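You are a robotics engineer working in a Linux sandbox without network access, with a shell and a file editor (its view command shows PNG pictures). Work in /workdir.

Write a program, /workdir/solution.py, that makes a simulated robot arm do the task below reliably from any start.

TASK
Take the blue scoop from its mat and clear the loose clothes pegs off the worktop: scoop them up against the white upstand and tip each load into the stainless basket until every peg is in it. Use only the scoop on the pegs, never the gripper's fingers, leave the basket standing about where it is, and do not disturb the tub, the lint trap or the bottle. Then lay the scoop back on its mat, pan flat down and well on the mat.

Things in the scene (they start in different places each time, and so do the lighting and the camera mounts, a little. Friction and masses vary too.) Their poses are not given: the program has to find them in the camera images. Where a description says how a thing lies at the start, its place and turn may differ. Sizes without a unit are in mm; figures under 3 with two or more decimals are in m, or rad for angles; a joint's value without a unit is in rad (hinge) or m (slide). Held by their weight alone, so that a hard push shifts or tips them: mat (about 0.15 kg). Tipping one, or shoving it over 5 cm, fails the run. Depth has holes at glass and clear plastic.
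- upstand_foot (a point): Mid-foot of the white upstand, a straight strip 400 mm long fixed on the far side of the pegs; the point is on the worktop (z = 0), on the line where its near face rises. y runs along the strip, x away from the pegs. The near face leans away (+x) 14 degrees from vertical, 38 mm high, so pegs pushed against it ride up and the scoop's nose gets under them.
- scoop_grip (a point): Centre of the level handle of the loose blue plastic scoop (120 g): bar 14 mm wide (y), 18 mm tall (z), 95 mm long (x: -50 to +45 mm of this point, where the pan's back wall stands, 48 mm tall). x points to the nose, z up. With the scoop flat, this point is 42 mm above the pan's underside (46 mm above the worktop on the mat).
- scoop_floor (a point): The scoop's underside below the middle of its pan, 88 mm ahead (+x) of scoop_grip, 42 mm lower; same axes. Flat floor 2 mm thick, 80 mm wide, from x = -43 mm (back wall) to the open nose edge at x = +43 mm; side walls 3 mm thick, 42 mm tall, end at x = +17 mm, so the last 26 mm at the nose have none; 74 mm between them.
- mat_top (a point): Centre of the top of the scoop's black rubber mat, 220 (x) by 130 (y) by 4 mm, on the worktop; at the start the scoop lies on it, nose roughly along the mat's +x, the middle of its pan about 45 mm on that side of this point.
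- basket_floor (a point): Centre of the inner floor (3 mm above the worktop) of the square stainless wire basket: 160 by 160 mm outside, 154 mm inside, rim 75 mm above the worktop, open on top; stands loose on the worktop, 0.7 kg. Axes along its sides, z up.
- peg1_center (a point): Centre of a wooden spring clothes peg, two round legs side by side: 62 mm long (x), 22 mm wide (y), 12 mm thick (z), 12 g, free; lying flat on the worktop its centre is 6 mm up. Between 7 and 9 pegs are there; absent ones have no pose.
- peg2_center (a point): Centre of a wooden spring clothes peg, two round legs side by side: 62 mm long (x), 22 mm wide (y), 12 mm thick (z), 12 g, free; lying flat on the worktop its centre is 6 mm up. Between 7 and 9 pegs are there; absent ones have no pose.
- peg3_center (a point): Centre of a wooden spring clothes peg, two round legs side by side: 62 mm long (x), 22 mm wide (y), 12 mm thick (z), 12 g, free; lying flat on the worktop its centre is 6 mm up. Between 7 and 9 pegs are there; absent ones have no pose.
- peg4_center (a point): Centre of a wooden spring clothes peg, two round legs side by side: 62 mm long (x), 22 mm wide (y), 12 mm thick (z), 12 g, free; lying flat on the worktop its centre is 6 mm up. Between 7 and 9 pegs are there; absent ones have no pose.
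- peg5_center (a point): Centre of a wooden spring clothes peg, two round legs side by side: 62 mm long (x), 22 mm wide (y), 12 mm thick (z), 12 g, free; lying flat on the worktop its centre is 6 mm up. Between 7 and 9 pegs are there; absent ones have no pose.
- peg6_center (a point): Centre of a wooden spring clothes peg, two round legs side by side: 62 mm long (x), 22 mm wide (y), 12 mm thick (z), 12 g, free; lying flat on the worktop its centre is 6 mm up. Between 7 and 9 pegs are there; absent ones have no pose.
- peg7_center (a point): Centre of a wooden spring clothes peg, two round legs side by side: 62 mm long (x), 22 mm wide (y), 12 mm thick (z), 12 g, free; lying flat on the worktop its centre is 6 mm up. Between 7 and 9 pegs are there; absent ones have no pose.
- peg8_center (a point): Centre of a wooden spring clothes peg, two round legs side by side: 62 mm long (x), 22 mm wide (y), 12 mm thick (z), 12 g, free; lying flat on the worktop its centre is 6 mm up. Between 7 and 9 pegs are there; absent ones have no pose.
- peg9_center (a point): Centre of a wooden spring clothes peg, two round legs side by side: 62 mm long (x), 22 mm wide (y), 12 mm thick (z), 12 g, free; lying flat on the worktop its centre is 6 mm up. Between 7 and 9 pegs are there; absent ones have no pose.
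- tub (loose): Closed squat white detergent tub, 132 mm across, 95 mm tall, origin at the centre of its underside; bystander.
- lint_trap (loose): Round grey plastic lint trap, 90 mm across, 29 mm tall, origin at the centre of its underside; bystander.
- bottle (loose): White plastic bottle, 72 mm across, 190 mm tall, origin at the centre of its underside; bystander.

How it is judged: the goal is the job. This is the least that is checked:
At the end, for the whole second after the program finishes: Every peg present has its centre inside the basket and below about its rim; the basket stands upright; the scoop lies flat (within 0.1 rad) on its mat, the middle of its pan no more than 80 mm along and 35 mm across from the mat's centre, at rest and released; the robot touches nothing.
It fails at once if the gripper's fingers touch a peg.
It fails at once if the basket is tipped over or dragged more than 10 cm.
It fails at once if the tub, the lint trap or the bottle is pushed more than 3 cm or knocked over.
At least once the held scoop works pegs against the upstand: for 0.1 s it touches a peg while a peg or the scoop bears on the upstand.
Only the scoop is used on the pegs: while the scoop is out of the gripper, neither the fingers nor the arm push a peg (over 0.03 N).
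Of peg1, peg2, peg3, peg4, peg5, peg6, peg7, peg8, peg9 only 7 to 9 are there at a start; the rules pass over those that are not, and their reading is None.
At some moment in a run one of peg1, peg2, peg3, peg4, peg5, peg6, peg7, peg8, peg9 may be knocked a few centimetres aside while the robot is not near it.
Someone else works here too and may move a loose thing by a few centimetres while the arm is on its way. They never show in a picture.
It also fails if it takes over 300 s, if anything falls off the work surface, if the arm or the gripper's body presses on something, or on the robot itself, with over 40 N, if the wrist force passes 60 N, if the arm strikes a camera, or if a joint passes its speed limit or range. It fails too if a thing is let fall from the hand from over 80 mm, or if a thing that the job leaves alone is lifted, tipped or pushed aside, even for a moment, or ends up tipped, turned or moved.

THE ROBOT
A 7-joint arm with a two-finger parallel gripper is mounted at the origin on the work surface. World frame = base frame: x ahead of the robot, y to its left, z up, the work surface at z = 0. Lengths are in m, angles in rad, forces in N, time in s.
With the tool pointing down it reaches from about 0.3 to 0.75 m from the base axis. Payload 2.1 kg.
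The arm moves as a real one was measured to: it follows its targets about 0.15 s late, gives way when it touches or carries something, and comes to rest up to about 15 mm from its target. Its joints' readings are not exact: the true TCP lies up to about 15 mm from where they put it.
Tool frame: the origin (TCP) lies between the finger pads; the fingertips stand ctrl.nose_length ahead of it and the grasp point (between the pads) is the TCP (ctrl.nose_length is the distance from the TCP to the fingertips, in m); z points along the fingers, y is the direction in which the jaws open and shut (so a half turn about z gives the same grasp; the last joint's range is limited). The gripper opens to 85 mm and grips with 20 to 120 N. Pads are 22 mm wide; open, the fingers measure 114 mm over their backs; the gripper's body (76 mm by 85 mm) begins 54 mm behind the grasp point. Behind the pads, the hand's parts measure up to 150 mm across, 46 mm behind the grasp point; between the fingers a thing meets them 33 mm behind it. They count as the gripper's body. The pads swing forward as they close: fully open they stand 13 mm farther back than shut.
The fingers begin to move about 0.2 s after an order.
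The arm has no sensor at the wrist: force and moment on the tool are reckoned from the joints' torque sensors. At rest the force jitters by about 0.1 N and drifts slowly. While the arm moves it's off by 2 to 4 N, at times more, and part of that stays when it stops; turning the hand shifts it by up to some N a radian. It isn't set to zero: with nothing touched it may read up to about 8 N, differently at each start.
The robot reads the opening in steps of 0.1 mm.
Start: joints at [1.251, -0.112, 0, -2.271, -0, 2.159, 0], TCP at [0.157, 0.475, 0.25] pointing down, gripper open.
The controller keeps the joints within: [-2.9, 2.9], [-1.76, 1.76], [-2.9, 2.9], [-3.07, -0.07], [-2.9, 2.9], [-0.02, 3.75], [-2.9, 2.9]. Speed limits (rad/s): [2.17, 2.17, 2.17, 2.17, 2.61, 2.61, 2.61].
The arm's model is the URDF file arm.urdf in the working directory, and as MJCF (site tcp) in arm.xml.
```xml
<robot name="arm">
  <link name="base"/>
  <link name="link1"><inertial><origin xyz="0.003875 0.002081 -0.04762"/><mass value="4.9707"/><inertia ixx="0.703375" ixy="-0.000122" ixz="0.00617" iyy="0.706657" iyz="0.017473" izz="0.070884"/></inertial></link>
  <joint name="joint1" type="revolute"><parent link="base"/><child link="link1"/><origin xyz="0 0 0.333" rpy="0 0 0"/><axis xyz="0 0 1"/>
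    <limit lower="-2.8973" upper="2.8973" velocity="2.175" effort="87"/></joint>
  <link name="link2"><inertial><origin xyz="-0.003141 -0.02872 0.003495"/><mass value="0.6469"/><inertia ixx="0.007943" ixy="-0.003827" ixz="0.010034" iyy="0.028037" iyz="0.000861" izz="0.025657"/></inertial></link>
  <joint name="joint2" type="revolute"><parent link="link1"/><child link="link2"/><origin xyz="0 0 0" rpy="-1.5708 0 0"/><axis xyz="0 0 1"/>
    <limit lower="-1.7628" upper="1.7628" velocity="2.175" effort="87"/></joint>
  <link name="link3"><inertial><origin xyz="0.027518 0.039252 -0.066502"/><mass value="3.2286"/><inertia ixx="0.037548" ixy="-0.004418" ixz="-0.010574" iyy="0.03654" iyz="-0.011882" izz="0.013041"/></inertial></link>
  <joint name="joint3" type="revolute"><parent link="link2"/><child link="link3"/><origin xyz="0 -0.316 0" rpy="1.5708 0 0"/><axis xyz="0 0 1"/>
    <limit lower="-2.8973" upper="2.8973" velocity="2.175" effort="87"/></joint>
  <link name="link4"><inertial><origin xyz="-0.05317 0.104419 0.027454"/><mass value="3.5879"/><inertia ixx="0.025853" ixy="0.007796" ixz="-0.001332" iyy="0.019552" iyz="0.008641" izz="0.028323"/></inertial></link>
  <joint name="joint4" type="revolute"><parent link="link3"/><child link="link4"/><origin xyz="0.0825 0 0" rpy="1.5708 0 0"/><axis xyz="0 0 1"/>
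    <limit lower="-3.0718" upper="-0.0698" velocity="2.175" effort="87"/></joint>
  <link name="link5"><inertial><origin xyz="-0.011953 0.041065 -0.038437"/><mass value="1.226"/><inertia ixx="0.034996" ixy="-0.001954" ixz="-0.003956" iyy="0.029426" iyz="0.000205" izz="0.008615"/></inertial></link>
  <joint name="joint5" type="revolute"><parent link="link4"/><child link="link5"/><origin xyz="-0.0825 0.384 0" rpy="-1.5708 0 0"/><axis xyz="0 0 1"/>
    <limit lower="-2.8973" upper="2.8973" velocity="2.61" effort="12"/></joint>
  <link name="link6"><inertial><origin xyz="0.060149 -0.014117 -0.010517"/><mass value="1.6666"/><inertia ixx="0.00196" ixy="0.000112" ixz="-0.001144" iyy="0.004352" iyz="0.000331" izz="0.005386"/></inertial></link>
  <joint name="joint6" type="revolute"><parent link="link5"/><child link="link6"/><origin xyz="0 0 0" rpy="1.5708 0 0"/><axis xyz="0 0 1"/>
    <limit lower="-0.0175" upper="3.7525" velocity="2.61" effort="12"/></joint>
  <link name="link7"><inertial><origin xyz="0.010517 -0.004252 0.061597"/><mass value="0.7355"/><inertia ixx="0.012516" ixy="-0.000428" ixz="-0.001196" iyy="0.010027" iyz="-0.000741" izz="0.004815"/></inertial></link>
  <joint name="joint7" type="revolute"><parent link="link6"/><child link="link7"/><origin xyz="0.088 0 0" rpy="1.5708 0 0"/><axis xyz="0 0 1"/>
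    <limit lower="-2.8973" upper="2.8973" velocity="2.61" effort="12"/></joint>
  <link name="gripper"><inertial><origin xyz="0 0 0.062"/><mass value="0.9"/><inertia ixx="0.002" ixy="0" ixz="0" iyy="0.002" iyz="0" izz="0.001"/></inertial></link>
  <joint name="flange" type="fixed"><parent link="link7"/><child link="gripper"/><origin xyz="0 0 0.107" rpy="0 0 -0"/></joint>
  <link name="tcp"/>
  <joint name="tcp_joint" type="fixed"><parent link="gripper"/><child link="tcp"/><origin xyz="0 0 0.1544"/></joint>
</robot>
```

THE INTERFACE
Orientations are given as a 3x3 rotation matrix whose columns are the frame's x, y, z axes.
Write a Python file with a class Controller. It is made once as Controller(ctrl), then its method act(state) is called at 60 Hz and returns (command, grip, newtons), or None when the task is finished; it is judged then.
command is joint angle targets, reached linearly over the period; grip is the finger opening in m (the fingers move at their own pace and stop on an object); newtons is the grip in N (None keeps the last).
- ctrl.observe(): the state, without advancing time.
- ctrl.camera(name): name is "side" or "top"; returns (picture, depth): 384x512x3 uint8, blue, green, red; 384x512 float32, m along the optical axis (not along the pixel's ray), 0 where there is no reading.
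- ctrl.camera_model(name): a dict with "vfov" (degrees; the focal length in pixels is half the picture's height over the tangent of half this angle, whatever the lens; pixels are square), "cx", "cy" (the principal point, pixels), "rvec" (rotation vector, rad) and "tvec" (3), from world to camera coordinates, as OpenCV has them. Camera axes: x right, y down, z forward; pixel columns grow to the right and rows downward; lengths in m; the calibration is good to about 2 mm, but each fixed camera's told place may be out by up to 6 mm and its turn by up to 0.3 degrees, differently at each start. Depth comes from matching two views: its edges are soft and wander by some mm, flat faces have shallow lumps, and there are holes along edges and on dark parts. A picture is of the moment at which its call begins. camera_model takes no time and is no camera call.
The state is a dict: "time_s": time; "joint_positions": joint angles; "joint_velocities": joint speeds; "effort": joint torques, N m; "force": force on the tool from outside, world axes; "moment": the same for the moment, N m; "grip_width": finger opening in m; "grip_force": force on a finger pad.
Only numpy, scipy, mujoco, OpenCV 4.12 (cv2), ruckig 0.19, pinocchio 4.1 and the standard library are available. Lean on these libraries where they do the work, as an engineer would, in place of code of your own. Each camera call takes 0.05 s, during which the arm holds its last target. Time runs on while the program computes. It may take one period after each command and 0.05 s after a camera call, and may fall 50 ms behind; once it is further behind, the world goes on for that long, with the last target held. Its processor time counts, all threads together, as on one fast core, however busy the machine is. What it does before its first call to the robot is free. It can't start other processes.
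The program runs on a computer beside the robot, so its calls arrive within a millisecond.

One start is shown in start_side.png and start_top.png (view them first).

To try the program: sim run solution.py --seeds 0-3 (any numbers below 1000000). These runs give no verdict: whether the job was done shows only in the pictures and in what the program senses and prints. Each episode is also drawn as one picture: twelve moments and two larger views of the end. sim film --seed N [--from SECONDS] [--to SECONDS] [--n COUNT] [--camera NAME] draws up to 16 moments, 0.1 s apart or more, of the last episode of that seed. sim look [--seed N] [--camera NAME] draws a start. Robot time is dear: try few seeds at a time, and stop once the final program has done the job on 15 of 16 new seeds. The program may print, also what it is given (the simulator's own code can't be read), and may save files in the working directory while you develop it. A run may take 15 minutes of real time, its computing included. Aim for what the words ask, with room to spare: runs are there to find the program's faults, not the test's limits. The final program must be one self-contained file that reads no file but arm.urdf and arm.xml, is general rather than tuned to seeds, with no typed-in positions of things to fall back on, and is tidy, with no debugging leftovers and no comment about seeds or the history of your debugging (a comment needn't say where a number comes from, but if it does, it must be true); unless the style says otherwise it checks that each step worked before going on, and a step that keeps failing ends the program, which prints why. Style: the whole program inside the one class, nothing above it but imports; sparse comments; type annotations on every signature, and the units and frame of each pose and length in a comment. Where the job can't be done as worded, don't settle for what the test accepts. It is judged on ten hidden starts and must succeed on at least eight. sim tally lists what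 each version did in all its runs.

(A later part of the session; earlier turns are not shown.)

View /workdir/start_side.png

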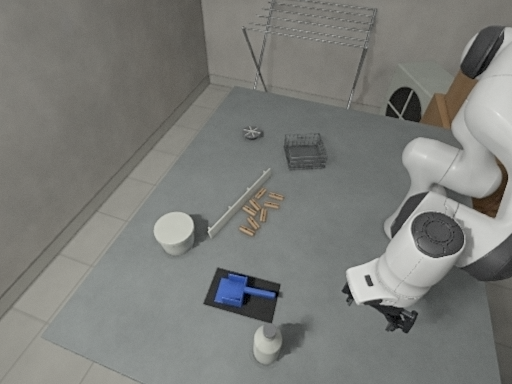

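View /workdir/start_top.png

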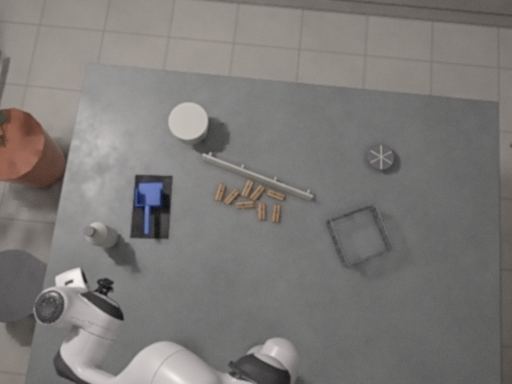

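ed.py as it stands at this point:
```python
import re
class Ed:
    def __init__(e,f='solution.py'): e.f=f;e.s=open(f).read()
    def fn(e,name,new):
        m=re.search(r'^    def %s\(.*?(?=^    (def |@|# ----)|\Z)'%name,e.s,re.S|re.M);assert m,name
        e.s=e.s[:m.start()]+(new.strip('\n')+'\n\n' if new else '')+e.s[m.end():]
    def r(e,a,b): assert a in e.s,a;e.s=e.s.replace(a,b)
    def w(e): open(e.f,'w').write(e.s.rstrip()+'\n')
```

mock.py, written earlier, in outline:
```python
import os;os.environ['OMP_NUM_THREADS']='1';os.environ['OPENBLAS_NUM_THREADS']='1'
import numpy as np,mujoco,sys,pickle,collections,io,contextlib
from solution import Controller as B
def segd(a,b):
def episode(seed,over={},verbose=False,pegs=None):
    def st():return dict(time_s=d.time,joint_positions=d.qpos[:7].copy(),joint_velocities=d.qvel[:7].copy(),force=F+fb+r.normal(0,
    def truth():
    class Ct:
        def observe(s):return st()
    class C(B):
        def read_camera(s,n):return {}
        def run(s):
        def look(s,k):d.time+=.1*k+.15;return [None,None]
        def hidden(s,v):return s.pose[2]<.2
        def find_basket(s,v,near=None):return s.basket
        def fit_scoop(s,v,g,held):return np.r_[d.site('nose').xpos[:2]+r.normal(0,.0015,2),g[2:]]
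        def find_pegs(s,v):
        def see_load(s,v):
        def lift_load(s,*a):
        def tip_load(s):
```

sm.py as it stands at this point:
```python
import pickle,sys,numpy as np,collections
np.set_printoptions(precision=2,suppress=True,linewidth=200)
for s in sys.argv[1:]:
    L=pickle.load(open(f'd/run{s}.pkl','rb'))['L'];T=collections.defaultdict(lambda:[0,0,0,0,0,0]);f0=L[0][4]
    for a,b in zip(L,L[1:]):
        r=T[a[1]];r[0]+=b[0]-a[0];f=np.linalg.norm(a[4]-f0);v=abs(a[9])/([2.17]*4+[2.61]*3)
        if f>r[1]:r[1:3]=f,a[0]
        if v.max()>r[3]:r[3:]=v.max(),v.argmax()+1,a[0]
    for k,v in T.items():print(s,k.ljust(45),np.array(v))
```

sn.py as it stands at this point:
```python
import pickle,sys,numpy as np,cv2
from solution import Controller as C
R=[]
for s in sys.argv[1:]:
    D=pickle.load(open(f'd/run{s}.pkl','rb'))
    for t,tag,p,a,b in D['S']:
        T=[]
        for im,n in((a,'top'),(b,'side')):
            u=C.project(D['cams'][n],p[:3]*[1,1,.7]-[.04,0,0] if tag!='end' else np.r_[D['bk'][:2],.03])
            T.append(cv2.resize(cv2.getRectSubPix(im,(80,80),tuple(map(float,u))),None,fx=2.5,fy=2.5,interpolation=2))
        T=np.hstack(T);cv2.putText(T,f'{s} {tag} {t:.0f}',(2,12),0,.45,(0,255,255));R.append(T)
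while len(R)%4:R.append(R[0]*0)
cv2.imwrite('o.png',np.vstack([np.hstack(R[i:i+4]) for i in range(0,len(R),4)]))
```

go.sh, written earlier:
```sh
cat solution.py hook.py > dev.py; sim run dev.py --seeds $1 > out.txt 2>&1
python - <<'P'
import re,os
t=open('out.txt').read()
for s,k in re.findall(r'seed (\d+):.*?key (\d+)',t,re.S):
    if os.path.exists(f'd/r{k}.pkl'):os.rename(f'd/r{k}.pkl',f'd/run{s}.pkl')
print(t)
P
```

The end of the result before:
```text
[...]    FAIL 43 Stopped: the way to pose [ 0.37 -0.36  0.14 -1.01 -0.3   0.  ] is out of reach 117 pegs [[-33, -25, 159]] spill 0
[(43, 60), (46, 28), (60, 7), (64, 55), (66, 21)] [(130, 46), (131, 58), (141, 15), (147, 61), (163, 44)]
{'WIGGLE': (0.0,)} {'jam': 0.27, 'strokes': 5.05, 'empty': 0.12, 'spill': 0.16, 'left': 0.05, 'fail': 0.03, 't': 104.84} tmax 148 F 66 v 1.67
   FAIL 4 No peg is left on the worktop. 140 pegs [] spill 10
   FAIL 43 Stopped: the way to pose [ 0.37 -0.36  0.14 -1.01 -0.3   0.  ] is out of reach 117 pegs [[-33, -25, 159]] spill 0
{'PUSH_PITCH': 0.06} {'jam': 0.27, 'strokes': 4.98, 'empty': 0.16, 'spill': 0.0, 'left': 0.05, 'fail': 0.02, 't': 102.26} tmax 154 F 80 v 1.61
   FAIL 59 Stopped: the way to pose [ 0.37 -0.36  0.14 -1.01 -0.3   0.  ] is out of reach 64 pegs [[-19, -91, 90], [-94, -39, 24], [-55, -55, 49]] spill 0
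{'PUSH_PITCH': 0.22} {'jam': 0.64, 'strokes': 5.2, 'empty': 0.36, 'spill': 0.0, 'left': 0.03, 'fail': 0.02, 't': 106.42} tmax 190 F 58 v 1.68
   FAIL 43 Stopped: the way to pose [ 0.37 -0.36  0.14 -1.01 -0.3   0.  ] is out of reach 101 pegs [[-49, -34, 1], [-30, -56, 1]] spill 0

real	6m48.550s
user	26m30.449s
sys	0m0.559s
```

```bash
cd /workdir; python - <<'E'
from ed import *
e=Ed('mock.py')
e.r('''log.append('   SPILL')''','''
                R=d.site('nose').xmat.reshape(3,3)*[1,-1,-1]
                log.append('   SPILL'+str([(((d.xpos[j]-d.site('nose').xpos)@R).round(3),(d.xmat[j][::3]@R).round(2),(d.xmat[j][1::3]@R).round(2)) for j in range(-n,0) if d.xpos[j][2]>.08]))''')
e.r("d.qvel[:7];mujoco.mj_step(m,d)\n        mujoco.mj_rnePostConstraint(m,d);F+=.5*(d.cfrc_ext[sb,3:]-F);","d.qvel[:7];mujoco.mj_step(m,d);mujoco.mj_rnePostConstraint(m,d);F+=.06*(d.cfrc_ext[sb,3:]-F)\n        ")
e.w()
E
python -c "
from mock import *
episode(4,dict(WIGGLE=(0.,)),True)" | cut -c1-330; for s in 21 55; do python mock.py $s | tail -1; python sm.py m | grep -v hold; done; bash go.sh 2-3; python sm.py 2 3
```

```text
1 pegs [[-62, 110, 109], [-25, 38, 90], [-86, 5, 154], [-56, -53, 16], [-36, -90, 158], [-93, 45, 136], [-83, 91, 106], [-105, -87, 113], [-23, 112, 98]]
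16   stop [-0.033 -0.082] load 1
26 pegs [[-62, 110, 109], [-25, 38, 90], [-86, 5, 154], [-30, -40, 16], [-26, -83, 126], [-93, 45, 136], [-83, 91, 106], [-23, 112, 98]]
35   stop [-0.    -0.081] load 2
44 pegs [[-62, 110, 109], [-25, 38, 90], [-86, 5, 154], [-93, 45, 136], [-83, 91, 106], [-23, 112, 98]]
54   stop [-0.     0.111] load 2
64 pegs [[-25, 38, 89], [-86, 5, 154], [-93, 44, 136], [-14, 114, 89]]
75   stop [-0.     0.041] load 2
84 pegs [[-27, -23, 127], [-14, 114, 89]]
93   stop [-0.    -0.024] load 1
103 pegs [[-14, 114, 89]]
112   stop [-0.     0.118] load 1
122 pegs []
(21, Counter({'t': 104.90019200009846, 'strokes': 5, 'jam': np.int64(0), 'empty': np.int64(0), 'spill': np.int64(0), 'left': np.int64(0), 'fail': 0}), np.float64(17.078487905382293), np.float64(1.3669767432848132), 'No peg is left on the worktop.\n')
m clear_pegs/calibrate/move                     [3.17 3.15 6.08 0.36 6.   2.88]
m clear_pegs/calibrate/touch_down               [2.58 4.3  5.43 0.05 6.   3.73]
m clear_pegs/stroke/move                        [11.    2.56  7.15  0.38  1.   27.2 ]
m clear_pegs/stroke/touch_down                  [ 5.78  4.52  8.58  0.06  6.   50.58]
m clear_pegs/stroke/push                        [14.42 15.12 33.7   0.11  4.   72.47]
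m clear_pegs/stroke/slide                       [ 2.47 16.58 33.78  0.07  6.   34.05]
m clear_pegs/stroke/lift_load/move              [13.25  6.79 74.83  0.28  6.   55.77]
m clear_pegs/tip_load/move                      [32.83  3.35 16.22  0.52  7.   95.75]
m clear_pegs/inspect/stand_aside/move           [11.95  3.28 85.13  0.61  4.   66.87]
(55, Counter({'t': 103.06685500009583, 'strokes': 5, 'jam': np.int64(0), 'empty': np.int64(0), 'spill': np.int64(0), 'left': np.int64(0), 'fail': 0}), np.float64(15.579691870796307), np.float64(1.293239075331293), 'No peg is left on the worktop.\n')
m clear_pegs/calibrate/move                     [3.02 2.82 5.65 0.35 6.   2.73]
m clear_pegs/calibrate/touch_down               [2.35 6.22 5.17 0.05 6.   3.62]
m clear_pegs/stroke/move                        [11.92  1.99 64.38  0.34  1.   65.22]
m clear_pegs/stroke/touch_down                  [ 5.62  5.59  8.52  0.05  6.   46.98]
m clear_pegs/stroke/push                        [15.6  14.8  70.48  0.1   4.   88.67]
m clear_pegs/stroke/slide                       [ 2.3  10.51 70.8   0.05  6.   12.35]
m clear_pegs/stroke/lift_load/move              [13.25  6.84 71.42  0.27  6.   71.77]
m clear_pegs/tip_load/move                      [30.72  2.98 56.08  0.48  7.   35.05]
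m clear_pegs/inspect/stand_aside/move           [10.85  1.97 82.33  0.6   4.   62.9 ]
seed 2: ran (102.41 s, 1.81 s of it while the program computed)
  peaks (forces smoothed over 0.04 s; joint_speed as a share of its limit): {'wrist_N': 18.41, 'joint_speed': 0.62}; upsets: ['basket was moved 19 mm at 33.3 s', 'peg8 knocked at 66.0 s']
  printed:
    key 2298
    0.0 basket [ 0.52  -0.438  1.55 ]
    0.0 mat [0.44  0.226 2.88 ]
    0.0 scoop [0.376 0.253 2.833]
    6.1 scoop [0.375 0.253 2.826]
    11.3 aside
    15.1 pegs 9 [[-81, -98, 170], [-100, -6, 103], [-75, -61, 163], [-84, 60, 163], [-91, 106, 20], [-32, -19, 178], [-35, 27, 20], [-22, -84, 80], [-22, 86, 103]]
    20.2 sight [-0.005  0.002  0.     0.002  0.     0.   ] shift [ 0.     0.    -0.003]
    21.2 stroke [-0.137 -0.084] 0.0
    27.1   stop at [ 0.006 -0.084] 0.0018
    36.9 pegs 6 [[-100, -6, 103], [-84, 60, 163], [-91, 106, 20], [-33, -17, 178], [-35, 27, 20], [-22, 86, 103]]
    36.9 stroke [-0.137 -0.006] 0.0
    45.0   stop at [ 0.006 -0.006] 0.0036
    50.6 basket [ 0.54  -0.446  1.55 ]
    54.8 pegs 3 [[-84, 60, 163], [-91, 106, 20], [-22, 86, 103]]
    54.8 stroke [-0.142  0.098] 0.0
    63.0   stop at [-0.011  0.097] 0.0044
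    72.8 pegs 2 [[-88, 60, 148], [-10, 85, 88]]
    72.8 stroke [-0.138  0.06 ] 0.0
    80.8   stop at [0.006 0.06 ] 0.0043
    90.6 pegs 0 []
    No peg is left on the worktop.
    94.5 mat [0.44 0.23 2.88]
    100.4 END pegs 0 pan on mat [-0.035  0.004]
seed 3: ran (151.25 s, 2.4 s of it while the program computed)
  peaks (forces smoothed over 0.04 s; joint_speed as a share of its limit): {'wrist_N': 16.17, 'joint_speed': 0.73}; upsets: ['basket was moved 25 mm at 29.0 s', 'peg9 knocked at 36.8 s']
  printed:
    key 85563
    0.0 basket [ 0.388 -0.386  1.35 ]
    0.0 mat [0.44  0.258 2.94 ]
    0.0 scoop [0.398 0.266 2.913]
    6.1 scoop [0.398 0.267 2.911]
    11.4 pegs 9 [[-74, -99, 14], [-24, -71, 66], [-83, -53, 156], [-92, 3, 96], [-80, 72, 14], [-31, -20, 171], [-84, 111, 6], [-36, 31, 14], [-23, 92, 89]]
    17.9 sight [-0.011  0.003  0.     0.004  0.     0.   ] shift [ 0.  0. -0.]
    18.9 stroke [-0.136  0.092] 0.0
    24.8   stop at [-0.011  0.091] 0.003
    29.8 basket [ 0.376 -0.366  1.35 ]
    34.0 pegs 7 [[-74, -99, 14], [-24, -71, 66], [-83, -53, 156], [-92, 3, 96], [-32, -19, 171], [-32, 26, 6], [-13, 87, 89]]
    34.0 stroke [-0.084  0.088] 0.0
    40.6   stop at [0.004 0.089] 0.0038
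    49.6 pegs 6 [[-74, -99, 14], [-24, -71, 66], [-83, -53, 156], [-92, 3, 96], [-32, -19, 171], [-32, 26, 6]]
    49.6 stroke [-0.126  0.04 ] 0.0
    56.7   stop at [0.006 0.041] 0.0057
    65.6 pegs 5 [[-74, -99, 14], [-24, -71, 59], [-80, -54, 156], [-32, -25, 6], [-66, -8, 21]]
    65.6 stroke [-0.131 -0.012] 0.0
    72.6   stop at [ 0.006 -0.012] 0.0057
    81.4 pegs 4 [[-47, -80, 126], [-80, -104, 6], [-15, -85, 81], [-38, 52, 36]]
    81.4 stroke [-0.132 -0.086] 0.0
    88.0   stop at [ 0.    -0.086] 0.0069
    96.4 pegs 3 [[-36, -151, 149], [-16, -94, 89], [-38, 52, 36]]
    96.4 stroke [-0.087  0.052] 0.0
    102.5   stop at [0.006 0.052] 0.0072
    111.4 pegs 2 [[-36, -151, 149], [-14, -93, 89]]
    111.4 stroke [-0.086 -0.152] 0.0
    117.3   stop at [ 0.007 -0.152] 0.0077
    125.5 pegs 1 [[-35, -82, 44]]
    125.5 stroke [-0.083 -0.082] 0.0
    131.4   stop at [ 0.007 -0.082] 0.008
    139.8 pegs 0 []
    No peg is left on the worktop.
    143.7 mat [0.44  0.258 2.94 ]
    149.2 END pegs 0 pan on mat [-0.034  0.007]
seed 2 drawn, picture: /workdir/pics/film_13_2.png
seed 3 drawn, picture: /workdir/pics/film_13_3.png
2 run

2 take_scoop/move                               [ 9.46  4.83 10.47  0.5   7.    2.94]
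2 take_scoop/hold                               [0.55 2.91 6.03 0.01 7.   5.92]
2 take_scoop/set_jaws                           [0.83 1.4  9.46 0.01 2.   8.84]
2 take_scoop/set_jaws/hold                      [0.5  3.87 9.62 0.04 5.   9.62]
2 clear_pegs/inspect/stand_aside/move           [ 3.62  3.91 13.84  0.5   7.   14.44]
2 clear_pegs/inspect/stand_aside/hold           [ 0.1   3.12 14.97  0.01  1.   15.04]
2 clear_pegs/calibrate/move                     [ 4.13  5.4  20.56  0.34  6.   17.49]
2 clear_pegs/calibrate/touch_down               [ 1.98  3.63 20.18  0.09  2.   18.57]
2 clear_pegs/stroke/move                        [10.59  6.28 55.52  0.5   4.   55.87]
2 clear_pegs/stroke/touch_down                  [ 4.08  7.21 76.42  0.08  2.   58.32]
2 clear_pegs/stroke/push                        [13.57 18.21 62.4   0.11  4.   23.71]
2 clear_pegs/stroke/slide                       [ 1.98 19.39 62.48  0.14  6.   62.77]
2 clear_pegs/stroke/lift_load/move              [ 9.6  11.75 81.55  0.29  6.   45.57]
2 clear_pegs/tip_load/move                      [28.37  5.01 54.23  0.51  7.   30.26]
2 clear_pegs/tip_load/hold                      [ 1.2   4.45 53.68  0.03  1.   89.63]
2 return_scoop/move                             [ 7.25  5.23 91.75  0.63  4.   92.07]
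2 return_scoop/hold                             [ 0.1   1.53 94.52  0.02  7.   94.5 ]
2 return_scoop/touch_down                       [ 1.13  5.36 97.12  0.05  2.   96.4 ]
2 return_scoop/set_jaws                         [ 0.83  6.25 97.22  0.01  4.   97.28]
2 return_scoop/set_jaws/hold                    [ 0.5   3.66 98.15  0.    3.   98.03]
3 take_scoop/move                               [ 9.51  6.09 10.47  0.5   7.    2.92]
3 take_scoop/hold                               [0.55 2.25 8.64 0.01 7.   6.01]
3 take_scoop/set_jaws                           [0.83 1.74 8.78 0.01 2.   8.88]
3 take_scoop/set_jaws/hold                      [0.5  3.21 9.88 0.03 5.   9.68]
3 clear_pegs/calibrate/move                     [ 5.46  5.39 18.52  0.46  7.   14.45]
3 clear_pegs/calibrate/touch_down               [ 2.02  2.91 16.18  0.08  2.   16.32]
3 clear_pegs/stroke/move                        [ 18.92   8.98  97.12   0.73   4.   126.48]
3 clear_pegs/stroke/touch_down                  [  5.78   7.34  99.45   0.1    2.   128.37]
3 clear_pegs/stroke/push                        [22.8  15.09 24.18  0.18  4.   85.01]
3 clear_pegs/stroke/slide                       [ 3.58 16.22 24.27  0.13  6.   24.5 ]
3 clear_pegs/stroke/lift_load/move              [ 19.13   6.42  74.05   0.6    5.   132.9 ]
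3 clear_pegs/tip_load/move                      [48.32  6.87 80.82  0.4   4.   94.79]
3 clear_pegs/tip_load/hold                      [  2.4    4.69  80.3    0.03   2.   124.62]
3 return_scoop/move                             [  7.12   8.85 140.97   0.62   4.   141.23]
3 return_scoop/hold                             [  0.1    2.07 143.6    0.01   7.   143.55]
3 return_scoop/touch_down                       [  0.87   3.88 145.75   0.05   2.   145.52]
3 return_scoop/set_jaws                         [  0.83   5.13 146.07   0.01   6.   146.  ]
3 return_scoop/set_jaws/hold                    [  0.5    2.29 147.28   0.     2.   147.05]
```

```bash
cd /workdir; cat > e2.py <<'E'
from ed import *
e=Ed()
a=e.s.index('    WIGGLE = ()');b=e.s.index('    DEADLINE');e.s=e.s[:a]+e.s[b:]
e.r('CLEAR_Z = 0.24','CLEAR_Z = 0.26');e.r('0.12, -0.30, 0.85','0.10, -0.30, 0.85');e.r('= 3.5, 14.0','= 4.0, 15.0')
e.r('''np.zeros(3)  # spots
''','''np.zeros(3)  # spots
        self.tall = np.zeros((0, 2))  # m, world xy of whatever stands as high as the carried scoop
''')
e.r('''        self.basket, self.mat = basket, mat
''','''        self.basket, self.mat, self.tall = basket, mat, self.find_tall(views[0])
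''')
e.r('''        yield from self.return_scoop()

    def survey''','''        if not self.holding():
            raise RuntimeError("there is no scoop in the gripper to put back")
        yield from self.return_scoop()

    def survey''')
e.r('''            yield from self.hold(0.4)
            self.squeeze''','''            yield from self.hold(0.4)
            seen = self.fit_scoop(self.look(1), self.pose, held=True)
            if seen is not None and np.linalg.norm(seen[:2] - spot[:2]) > 0.012:
                spot = seen[[0, 1, 3]]
                continue
            self.squeeze''')
e.fn('clear_pegs','''
    def clear_pegs(self) -> Generator:
        pegs = yield from self.inspect()
        yield from self.calibrate(pegs)
        misses = []  # m, upstand y of the strokes since the last one that lifted a peg
        while len(pegs):
            if self.state["time_s"] > self.DEADLINE:
                raise RuntimeError(f"out of time with {len(pegs)} left on the worktop")
            if len(misses) >= 6:
                raise RuntimeError(f"six strokes in a row came up empty, {len(pegs)} left on the worktop")
            if not self.holding():
                raise RuntimeError("the scoop has left the gripper")
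            start = self.plan_stroke(pegs, misses)
            yield from self.stroke(start)
            misses.append(self.into(self.upstand, start[:2])[1])
            if self.loaded():
                misses.clear()
                yield from self.tip_load()
            pegs = yield from self.inspect()
            if not len(pegs):
                pegs = yield from self.confirm_clear()
        print("No peg is left on the worktop or in the scoop.")

    def confirm_clear(self) -> Generator:
        """Checks pan and worktop with the arm away from the basket; returns the spots of any pegs left."""
        for _ in range(3):
            over_mat = self.roomy(self.pose_at(self.resting_spot(), self.CLEAR_Z, self.CARRY_PITCH))
            yield from self.move(self.varied(z=self.CLEAR_Z, pitch=0.3), over_mat)
            yield from self.hold(0.1)
            if not self.loaded():
                return (yield from self.inspect())
            if self.state["time_s"] > self.DEADLINE:
                break
            yield from self.tip_load()
        raise RuntimeError("a peg is stuck in the scoop")
''')
e.r('''            views = self.look(3)
        return self.find_pegs(views)''','''            views = self.look(3)
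        self.track_basket(views)
        return self.find_pegs(views)

    def track_basket(self, views: list[dict]) -> bool:
        seen = self.find_basket(views, self.basket)
        if seen is not None:
            self.basket = seen
        return seen is not None''')
e.r('self.pose_at(aside, self.CLEAR_Z))','self.pose_at(aside, self.CLEAR_Z, -0.1))')
e.fn('calibrate','''
    def calibrate(self, pegs: np.ndarray) -> Generator:
        """Levels the nose edge by touching each corner down, then ties the joint readings to the cameras."""
        if not len(pegs):
            raise RuntimeError("cannot find any pegs")
        back = self.into(self.upstand, pegs[:, :2])[:, 0].min() - 0.06  # m, upstand frame
        side = -0.04 * np.sign(self.into(self.upstand, self.mat[:2])[1])  # m, upstand frame
        spot = np.r_[self.out_of(self.upstand, np.array([back, side])), self.upstand[2]]
        yield from self.move(*(self.roomy(self.pose_at(spot, z, self.PUSH_PITCH)) for z in (self.pose[2], 0.03)))
        roll, hover, heights = 0.1, 0.025, []  # rad; m, world z
        for sign in (1, -1):
            yield from self.move(self.varied(z=hover), self.varied(z=hover, roll=sign * roll))
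            yield from self.touch_down()
            heights.append(self.measured_pose()[2] - 0.04 * abs(self.measured_pose()[5]))
            hover = heights[-1] + 0.015
        yield from self.move(self.varied(z=hover))
        self.turn_in_grip(np.array([np.clip((heights[0] - heights[1]) / 0.08, -0.04, 0.04), 0.0, 0.0]))
        yield from self.move(self.varied(z=hover - 0.004, roll=0.0))
        yield from self.touch_down()
        self.rebase(np.array([0.0, 0.0, -self.measured_pose()[2]]))
        felt = self.measured_pose()
        seen = self.fit_scoop(self.look(3), felt, held=True)
        if seen is None:
            raise RuntimeError("cannot see the scoop in the gripper")
        self.rebase(seen[:3] - felt[:3])
        yield from self.move(self.varied(z=0.03))
''')
e.fn('sight_scoop','''
    def turn_in_grip(self, turn: np.ndarray) -> None:
        """Corrects the believed lie of the scoop by a rotation vector (rad, nose frame) about the grip."""
        self.nose_axes = self.nose_axes @ Rotation.from_rotvec(turn).as_matrix()
        pose = self.pose_of(self.q)
        pose[3] = self.pose[3] + self.wrap(pose[3] - self.pose[3])
        self.pose = pose
''')
e.r('''        self.nose_point = -self.nose_axes @ self.GRIP  # m, tool frame
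''','');e.r('tcp.xpos + tool @ self.nose_point','tcp.xpos - tool @ self.nose_axes @ self.GRIP')
e.fn('measured_pose','''
    def pose_of(self, q: np.ndarray) -> np.ndarray:
        point, axes, _ = self.kinematics(q)
        return np.r_[point, Rotation.from_matrix(axes).as_euler("ZYX")]

    def measured_pose(self) -> np.ndarray:
        return self.pose_of(self.state["joint_positions"])
''')
e.r('''        lever, upright = 0.33, 0.408  # m from nose to wrist; pitch at which the wrist is over the nose
''','''        wrist = self.GRIP - 0.2614 * self.nose_axes[2]  # m, nose frame
        lever, upright = np.linalg.norm(wrist), np.arctan2(-wrist[0], wrist[2])
''')
e.fn('plan_stroke','''
    def plan_stroke(self, pegs: np.ndarray, misses: list[float]) -> np.ndarray:
        """The nose's starting spot in the lane that takes in most pegs and runs a side wall into fewest."""
        centres = self.into(self.upstand, pegs[:, :2])  # m, upstand frame, as are all lengths below
        before = (centres[:, 0] < 0.012) & (abs(centres[:, 1]) < 0.21)
        if not before.any():
            raise RuntimeError(f"{len(pegs)} left beside or behind the upstand, where no stroke reaches")
        centres, turn = centres[before], pegs[before, 2] - self.upstand[2]
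        half_x = 0.025 * abs(np.cos(turn)) + 0.005 * abs(np.sin(turn)) + 0.006
        half_y = 0.025 * abs(np.sin(turn)) + 0.005 * abs(np.cos(turn)) + 0.006
        lanes = np.arange(-0.174, 0.175, 0.002)[:, None]
        off = abs(centres[:, 1] - lanes)
        inside = expit((0.037 - off - half_y) / 0.003)
        struck = 1 - inside - expit((off - half_y - 0.040) / 0.003)
        # A struck peg is shoved aside, which is worst towards the upstand's ends.
        outward = np.maximum(centres[:, 1] * np.sign(centres[:, 1] - lanes), 0)
        score = (inside - (0.6 + (outward / 0.12) ** 2) * struck).sum(axis=1) + 3 * inside.max(axis=1)
        score -= np.exp(-((lanes - misses) / 0.004) ** 2).sum(axis=1)
        best = np.argmax(np.where(off.min(axis=1) < 0.037, score, -np.inf))
        met = off[best] - half_y < 0.052
        start = np.array([(centres[:, 0] - half_x)[met].min() - 0.018, lanes[best, 0]])
        return np.r_[self.out_of(self.upstand, start), self.upstand[2]]
''')
e.fn('stroke','''
    def stroke(self, start: np.ndarray) -> Generator:
        """Slides the nose from a spot to the upstand and lifts what it has got under."""
        yield from self.move(*(self.roomy(self.pose_at(start, z, self.PUSH_PITCH)) for z in (self.pose[2], 0.012)))
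        free = yield from self.touch_down()
        # The handle creeps round between the pads, which shows in the height at which the nose touches.
        self.turn_in_grip(np.array([0.0, np.clip(-self.measured_pose()[2] / self.GRIP[0], -0.03, 0.03), 0.0]))
        yield from self.slide(np.zeros(2), free)
        if (yield from self.push(free)) > 0.002:
            yield from self.slide(np.array([-0.012, 0.0]), free)
            yield from self.push(free)
        yield from self.slide(np.array([-0.001, 0.0]), free)
        yield from self.lift_load()
''')
e.fn('slide','''
    def slide(self, distance: float, free: np.ndarray) -> Generator:
        """Slides the nose along its lane to a distance (m, ahead) from where it stands."""
        spot = self.pose[[0, 1, 3]]
        spot = self.advanced(spot, self.into(spot, self.measured_pose()[:2])[0] + distance)
        for pose in self.trajectory((self.roomy(self.pose_at(spot, self.pose[2], self.PUSH_PITCH)),), 0.7):
            yield self.servo(pose, 0.0, self.force[2] - free[2])
''')
e.r('slide(np.zeros(2),','slide(0.0,');e.r('np.array([-0.012, 0.0])','-0.012');e.r('np.array([-0.001, 0.0])','-0.001')
e.r('''        yield from self.move(*(self.roomy(self.pose_at(self.advanced(spot, x), z, pitch)) for x, z, pitch in self.LIFT), pace=self.LP)
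''','''        # Each step is m ahead, m of world z, and pitch.
        way = ((0.0, 0.015, -0.09), (-0.035, 0.028, -0.2), (-0.04, self.TRAVEL_Z, self.CARRY_PITCH))
        poses = [self.roomy(self.pose_at(self.advanced(spot, x), z, pitch)) for x, z, pitch in way]
        yield from self.move(*poses, pace=0.5)
        yield from self.hold(0.1)
''')
e.fn('tip_load','''
    def tip_load(self) -> Generator:
        for _ in range(3):
            yaw = self.tipping_yaw()
            yield from self.move(*self.tipping_poses(yaw)[:2], pace=0.7)
            yield from self.hold(0.1)
            if not self.track_basket(self.look(3)):
                yield from self.stand_aside(self.basket)
                if not self.track_basket(self.look(3)):
                    raise RuntimeError("the basket is no longer where it stood")
                poses = self.tipping_poses(yaw)
                yield from self.move(np.r_[poses[0][:2], self.CLEAR_Z, poses[0][3:]], poses[1], pace=0.7)
            if (yield from self.move(*self.tipping_poses(yaw)[1:], pace=0.6, guard=9.0)):
                yield from self.hold(0.25)
                yield from self.move(self.varied(z=0.125), pace=0.7)
                yield from self.hold(0.1)
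                return
            yield from self.move(self.varied(z=self.TRAVEL_Z), self.tipping_poses(yaw)[0], pace=0.6)
        raise RuntimeError("the scoop keeps meeting something over the basket")

    def tipping_poses(self, yaw: float) -> list[np.ndarray]:
        """The poses from arriving over the basket to pouring with the nose just under its rim."""
        spot = self.advanced(np.r_[self.basket[:2], yaw], -0.018)
        # Each step is m of world z, and pitch.
        way = ((self.TRAVEL_Z, self.CARRY_PITCH), (0.11, -0.05), (0.08, 0.35), (0.064, self.TIP_PITCH))
        return [self.pose_at(spot, z, pitch) for z, pitch in way]
''')
e.fn('tipping_spot','''
    def tipping_yaw(self) -> float:
        """The heading over the basket that suits the arm best and keeps the hand from tall things."""
        best, least = None, np.inf
        spine = np.c_[np.linspace(-0.18, 0.04, 6), np.zeros(6)]  # m, nose's spot frame
        for yaw in self.basket[2] + np.arange(16) * np.pi / 8:
            if abs(self.wrap(yaw - self.pose[3])) > 2.0:
                continue
            way = [self.pose, *self.tipping_poses(yaw)]
            poses = np.vstack([np.linspace(way[0], way[1], 9)[1:], way[2:]])
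            # The last pose leaves room for the basket to be moved further off.
            joints = self.joint_path(np.vstack([poses, poses[-1] * [1.05, 1.05, 2, 1, 1, 1]]))
            if joints is None:
                continue
            swept = np.vstack([self.out_of(pose[[0, 1, 3]], spine) for pose in poses])  # m, world
            clearance = cdist(swept, self.tall).min(initial=0.12)  # m
            strain = abs(joints[2:, 3] - np.clip(joints[2:, 3], -2.85, -1.1)).max()
            cost = abs(np.diff(joints, axis=0)).max(axis=1).sum() + 6 * strain - 60 * clearance
            if cost < least:
                best, least = yaw, cost
        if best is None:
            raise RuntimeError("the basket is out of reach")
        return best
''')
e.r('from scipy.spatial.transform','from scipy.spatial.distance import cdist\nfrom scipy.spatial.transform')
e.fn('return_scoop','''
    def return_scoop(self) -> Generator:
        for attempt in range(2):
            yield from self.lay_down()
            views = self.look(2)
            spot = self.find_scoop(views, self.mat)
            if spot is None:
                raise RuntimeError("cannot see the scoop on its mat")
            self.track_mat(views)
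            pan = self.into(self.mat, self.advanced(spot, -0.043)[:2])  # m, mat frame
            if np.all(abs(pan) < [0.065, 0.022]):
                print("The scoop is back on its mat.")
                return
            if attempt or self.state["time_s"] > self.DEADLINE:
                break
            self.nose_axes = self.LEVEL_GRIP
            yield from self.move(self.varied(z=self.CLEAR_Z))
            yield from self.take_scoop(spot)
        raise RuntimeError("the scoop lies off the middle of its mat")

    def lay_down(self) -> Generator:
        above = [self.pose_at(self.resting_spot(), z) for z in (self.CLEAR_Z, 0.06)]
        yield from self.move(self.varied(z=self.CLEAR_Z), *above)
        yield from self.hold(0.1)
        self.track_mat(self.look(2))
        yield from self.move(*(self.pose_at(self.resting_spot(), z) for z in (0.04, 0.022)), pace=0.6)
        yield from self.touch_down()
        yield from self.set_jaws(self.OPEN)
        yield from self.move(self.varied(z=self.CLEAR_Z), pace=0.6)
        yield from self.hold(0.1)

    def track_mat(self, views: list[dict]) -> None:
        seen = self.find_mat(views, self.mat)
        if seen is not None:
            self.mat = seen
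''')
e.r('''            self.nose_axes = self.LEVEL_GRIP
            yield from self.move(self.varied(z=self.CLEAR_Z))
''','''            self.turn_in_grip(Rotation.from_matrix(self.nose_axes.T @ self.LEVEL_GRIP).as_rotvec())
''')
e.r('''self.nose_axes = np.diag([1.0, -1.0, -1.0])  # nose frame's axes in the tool frame''','self.nose_axes = self.LEVEL_GRIP')
e.r('    MAT_TOP =','''    LEVEL_GRIP = np.diag([1.0, -1.0, -1.0])  # the nose frame's axes in the tool frame
    MAT_TOP =''')
e.fn('see_load','''
    def loaded(self) -> bool:
        """Whether the top camera shows wood in the raised pan, or the pan is hidden while the side one does."""
        pose = self.measured_pose()
        local = np.stack(np.mgrid[-0.086:0.01:0.002, -0.04:0.04:0.002], axis=-1)  # m, nose frame
        points = np.dstack([local, np.full(local.shape[:2], 0.01)]) @ self.axes(pose).T + pose[:3]  # m, world
        for view in self.look(1):
            wood = ((view["wood"] > 0.03) & (view["height"] > pose[2] - 0.05)).astype(np.float32)
            if cv2.remap(wood, self.project(view["camera"], points), None, cv2.INTER_LINEAR).sum() > 30:
                return True
        return False
''')
e.r('the top camera shows wood in the raised pan, or the pan is hidden while the side one does.','either camera shows wood in the raised pan.')
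e.r('''    def find_mat(''','''    def find_tall(self, view: dict) -> np.ndarray:
        """World xy (m) of points on things higher than the basket and lower than the hand at the start."""
        mask = (abs(view["height"] - 0.155) < 0.05).astype(np.uint8)
        mask = cv2.morphologyEx(mask, cv2.MORPH_OPEN, np.ones((7, 7)))
        points = view["points"][(mask > 0) & view["valid"]][::4, :2]
        return points[np.linalg.norm(points, axis=1) > 0.3]

    def find_mat(''')
e.r('offset - 0.012','offset - 0.009')
e.w()
e=Ed('mock.py')
e.r("        def lift_load(s,*a):","        def loaded(s):\n            d.time+=.15;p,z,i=truth();return (z>.1).any()\n        def lift_load(s,*a):");e.w()
e=Ed('hook.py')
e.s+='''    def turn_in_grip(s,t): s.p('  turn',t);super().turn_in_grip(t)
    def loaded(s):
        r=super().loaded();s.snap('load%d'%r);s.p('  loaded',r);return r
    def push(s,f):
        r=yield from super().push(f);s.p('  push gap %.3f'%r);return r
'''
e.r(";s.snap('lifted')","");e.r("m=s.measured_pose();s.p('  stop at',s.into(s.upstand,m[:2]),m[2].round(4));","");e.w()
E
python e2.py; python -c "
from mock import *
R=batch(range(64))
for x in R:
  if x[1]['spill']:print(x[0],[l for l in x[5] if 'SPILL' in l][0])
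"; bash go.sh 4-7; python sn.py 4 5 6 7
```

View /workdir/o.png

```text
{} {'jam': 0.3, 'strokes': 4.97, 'empty': 0.2, 'spill': 0.02, 'left': 0.0, 'fail': 0.0, 't': 118.14} tmax 168 F 24 v 1.66
25    SPILL[]
seed 4: ran (131.92 s, 2.33 s of it while the program computed)
  peaks (forces smoothed over 0.04 s; joint_speed as a share of its limit): {'wrist_N': 18.67, 'joint_speed': 0.61}
  printed:
    key 58349
    0.0 basket [ 0.408 -0.31   0.7  ]
    0.0 mat [0.568 0.342 2.94 ]
    0.0 scoop [ 0.671  0.342 -0.083]
    5.2 scoop [ 0.67   0.342 -0.085]
    7.8 sight [ 0.001  0.001  0.    -0.002  0.     0.   ] shift [0. 0. 0.]
    10.5 pegs 7 [[-86, -61, 178], [-103, 0, 118], [-90, 54, 20], [-39, -25, 178], [-24, -88, 95], [-88, 105, 13], [-39, 20, 5]]
    18.8   turn [-0.004  0.     0.   ]
    20.6 sight [ 0.002 -0.003  0.     0.003  0.     0.   ] shift [0.    0.    0.004]
    21.6 stroke [-0.14   0.116] 0.0
    24.0   turn [0.    0.011 0.   ]
    27.4   push gap 0.000
    30.2   loaded True
    37.3 pegs 6 [[-84, -60, 170], [-101, 1, 118], [-92, 53, 13], [-24, -88, 95], [-39, -25, 178], [-39, 20, 5]]
    37.3 stroke [-0.142  0.04 ] 0.0
    41.2   turn [0.    0.003 0.   ]
    43.7   push gap 0.054
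    45.3   push gap 0.054
    48.3   loaded True
    55.1 pegs 5 [[-84, -60, 170], [-24, -88, 95], [-31, -28, 178], [-34, 16, 13], [-31, 54, 35]]
    55.1 stroke [-0.133 -0.048] 0.0
    58.9   turn [0. 0. 0.]
    62.3   push gap -0.002
    65.2   loaded True
    71.5 pegs 3 [[-51, -122, 148], [-34, 16, 20], [-31, 54, 35]]
    71.5 stroke [-0.099 -0.122] 0.0
    75.6   turn [ 0.    -0.024  0.   ]
    78.5   push gap -0.004
    81.4   loaded True
    87.5 pegs 2 [[-34, 16, 13], [-31, 54, 35]]
    87.5 stroke [-0.084  0.054] 0.0
    91.5   turn [0.    0.018 0.   ]
    94.2   push gap -0.001
    97.1   loaded True
    103.7 pegs 2 [[-60, -471, 148], [-34, -9, 20]]
    103.7 stroke [-0.083 -0.01 ] 0.0
    107.8   turn [ 0.    -0.005  0.   ]
    110.4   push gap -0.002
    113.3   loaded True
    119.7 pegs 1 [[-58, -472, 155]]
    Giving up on the pegs: 1 left beside or behind the upstand, where no stroke reaches
    123.9 mat [0.568 0.342 2.94 ]
    129.6 scoop [ 0.641  0.322 -0.21 ]
    129.6 mat [0.568 0.342 2.94 ]
    The scoop is back on its mat.
    129.6 END pegs 0 pan on mat [-0.033  0.005]
seed 5: ran (147.78 s, 2.38 s of it while the program computed)
  peaks (forces smoothed over 0.04 s; joint_speed as a share of its limit): {'wrist_N': 24.22, 'joint_speed': 0.54}; upsets: ['peg8 knocked at 61.9 s']
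  printed:
    key 58474
    0.0 basket [0.468 0.462 0.45 ]
    0.0 mat [ 0.576 -0.226  2.88 ]
    0.0 scoop [ 0.681 -0.246 -0.295]
    6.2 scoop [ 0.683 -0.243 -0.293]
    8.9 sight [-0.     0.001  0.    -0.001  0.     0.   ] shift [0. 0. 0.]
    11.6 aside
    13.8 pegs 9 [[-84, 60, 159], [-104, 4, 92], [-77, 96, 174], [-39, -27, 9], [-77, -65, 17], [-88, -98, 9], [-41, 16, 174], [-22, 78, 107], [-28, -80, 92]]
    22.9   turn [-0.007  0.     0.   ]
    24.8 sight [ 0.001 -0.002  0.    -0.014  0.     0.   ] shift [0.    0.    0.002]
    25.7 stroke [-0.137 -0.082] 0.0
    28.2   turn [0.    0.001 0.   ]
    31.9   push gap 0.004
    33.5   push gap 0.002
    36.4   loaded True
    44.0 pegs 6 [[-84, 60, 159], [-104, 4, 92], [-77, 96, 174], [-41, 16, 174], [-40, -23, 17], [-22, 78, 107]]
    44.0 stroke [-0.134  0.08 ] 0.0
    49.0   turn [ 0.   -0.02  0.  ]
    52.4   push gap -0.001
    55.2   loaded True
    63.1 pegs 4 [[-104, 2, 92], [-41, 14, 174], [-40, -23, 17], [-14, 77, 92]]
    63.1 stroke [-0.134  0.   ] 0.0
    67.7   turn [0.    0.016 0.   ]
    71.5   push gap 0.004
    73.6   push gap 0.004
    76.6   loaded True
    84.3 pegs 2 [[-14, 77, 92], [-7, -52, 84]]
    84.3 stroke [-0.038 -0.052] 0.0
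    88.9   turn [0.    0.018 0.   ]
    90.8   push gap -0.002
    93.7   loaded False
    93.7 aside
    96.5 pegs 2 [[-14, 77, 92], [-18, -59, 92]]
    96.5 stroke [-0.044  0.078] 0.0
    101.6   turn [0.    0.004 0.   ]
    103.5   push gap -0.001
    106.3   loaded True
    114.6 pegs 1 [[-18, -59, 92]]
    114.6 stroke [-0.048 -0.06 ] 0.0
    119.2   turn [0.    0.011 0.   ]
    121.1   push gap -0.002
    124.0   loaded True
    131.5 pegs 0 []
    135.2   loaded False
    135.2 aside
    137.1 pegs 0 []
    No peg is left on the worktop or in the scoop.
    139.5 mat [ 0.576 -0.226  2.88 ]
    145.5 scoop [ 0.649 -0.245 -0.252]
    145.5 mat [ 0.576 -0.226  2.88 ]
    The scoop is back on its mat.
    145.5 END pegs 0 pan on mat [-0.032 -0.   ]
seed 6: ran (108.72 s, 2.1 s of it while the program computed)
  peaks (forces smoothed over 0.04 s; joint_speed as a share of its limit): {'wrist_N': 21.51, 'joint_speed': 0.61}; upsets: ['peg1 knocked at 21.8 s']
  printed:
    key 59539
    0.0 basket [0.4   0.382 0.7  ]
    0.0 mat [ 0.456 -0.426  3.06 ]
    0.0 scoop [ 0.562 -0.437 -0.211]
    6.8 scoop [ 0.562 -0.437 -0.227]
    9.4 sight [0.001 0.001 0.    0.026 0.    0.   ] shift [0. 0. 0.]
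    12.2 pegs 8 [[-87, 103, 16], [-45, 35, 173], [-80, 61, 16], [-98, 7, 83], [-91, -102, 16], [-84, -59, 166], [-23, 81, 106], [-33, -69, 98]]
    22.0   turn [0.04 0.   0.  ]
    23.4 sight [ 0.003  0.006  0.    -0.063  0.     0.   ] shift [0.    0.    0.009]
    24.4 stroke [-0.14 -0.07] 0.0
    26.7   turn [0.    0.011 0.   ]
    29.7   push gap 0.034
    31.8   push gap 0.001
    34.7   loaded True
    41.9 pegs 6 [[-85, 102, 16], [-78, 61, 8], [-43, 35, 173], [-98, 9, 83], [-37, -2, 31], [-21, 79, 106]]
    41.9 stroke [-0.13   0.002] 0.0
    46.5   turn [ 0.    -0.018  0.   ]
    49.2   push gap 0.029
    51.3   push gap 0.000
    54.2   loaded True
    61.1 pegs 3 [[-85, 102, 16], [-78, 61, 8], [-22, 75, 91]]
    61.1 stroke [-0.134  0.074] 0.0
    65.5   turn [ 0.    -0.008  0.   ]
    68.8   push gap -0.000
    71.7   loaded True
    78.3 pegs 1 [[-50, 141, 46]]
    78.3 stroke [-0.095  0.14 ] 0.0
    82.2   turn [0.    0.008 0.   ]
    84.9   push gap -0.000
    87.7   loaded True
    94.4 pegs 0 []
    98.4   loaded False
    98.4 pegs 0 []
    No peg is left on the worktop or in the scoop.
    100.9 mat [ 0.456 -0.426  3.   ]
    106.5 scoop [ 0.531 -0.435 -0.15 ]
    106.5 mat [ 0.456 -0.426  3.06 ]
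    The scoop is back on its mat.
    106.5 END pegs 0 pan on mat [-0.033 -0.   ]
seed 7: ran (132.26 s, 2.04 s of it while the program computed)
  peaks (forces smoothed over 0.04 s; joint_speed as a share of its limit): {'wrist_N': 12.61, 'joint_speed': 0.68}; upsets: ['peg3 knocked at 38.1 s']
  printed:
    key 3809
    0.0 basket [0.44  0.398 1.5  ]
    0.0 mat [ 0.46  -0.318  0.24 ]
    0.0 scoop [ 0.455 -0.265  1.818]
    6.6 scoop [ 0.455 -0.262  1.818]
    9.2 sight [-0.001  0.001  0.     0.005  0.     0.   ] shift [0. 0. 0.]
    11.9 pegs 7 [[-93, -88, 180], [-90, -47, 172], [-106, 5, 97], [-95, 75, 165], [-86, 119, 7], [-41, 35, 180], [-28, -74, 75]]
    21.8   turn [-0.004  0.     0.   ]
    23.7 sight [-0.015  0.001  0.     0.012  0.     0.   ] shift [ 0.     0.    -0.001]
    24.7 stroke [-0.142 -0.074] 0.0
    27.1   turn [0.    0.003 0.   ]
    30.6   push gap 0.001
    33.4   loaded True
    40.3 pegs 5 [[-106, 3, 97], [-95, 75, 165], [-86, 119, 7], [-41, 35, 180], [-5, -111, 97]]
    40.3 stroke [-0.144  0.132] 0.0
    43.8   turn [0.    0.014 0.   ]
    47.6   push gap -0.003
    50.5   loaded True
    56.9 pegs 4 [[-106, 3, 97], [-94, 73, 165], [-39, 34, 180], [-5, -111, 97]]
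    56.9 stroke [-0.144  0.082] 0.0
    60.5   turn [0.    0.006 0.   ]
    64.2   push gap -0.003
    67.0   loaded True
    73.5 pegs 3 [[-106, 3, 97], [-41, 29, 180], [-5, -111, 97]]
    73.5 stroke [-0.138  0.01 ] 0.0
    77.1   turn [0.    0.006 0.   ]
    80.7   push gap -0.003
    83.6   loaded True
    90.3 pegs 1 [[-5, -111, 97]]
    90.3 stroke [-0.037 -0.112] 0.0
    94.2   turn [0.    0.008 0.   ]
    96.1   push gap -0.002
    99.0   loaded False
    99.0 aside
    101.7 pegs 1 [[-21, -113, 90]]
    101.7 stroke [-0.05  -0.114] 0.0
    106.0   turn [0. 0. 0.]
    107.9   push gap -0.002
    110.8   loaded True
    117.8 pegs 0 []
    121.5   loaded False
    121.5 pegs 0 []
    No peg is left on the worktop or in the scoop.
    123.9 mat [ 0.46  -0.318  0.24 ]
    130.1 scoop [ 0.534 -0.292  0.272]
    130.1 mat [ 0.46  -0.318  0.24 ]
    The scoop is back on its mat.
    130.1 END pegs 0 pan on mat [0.035 0.006]
seed 4 drawn, picture: /workdir/pics/film_17_4.png
seed 5 drawn, picture: /workdir/pics/film_17_5.png
seed 6 drawn, picture: /workdir/pics/film_17_6.png
seed 7 drawn, picture: /workdir/pics/film_17_7.png
4 run
```

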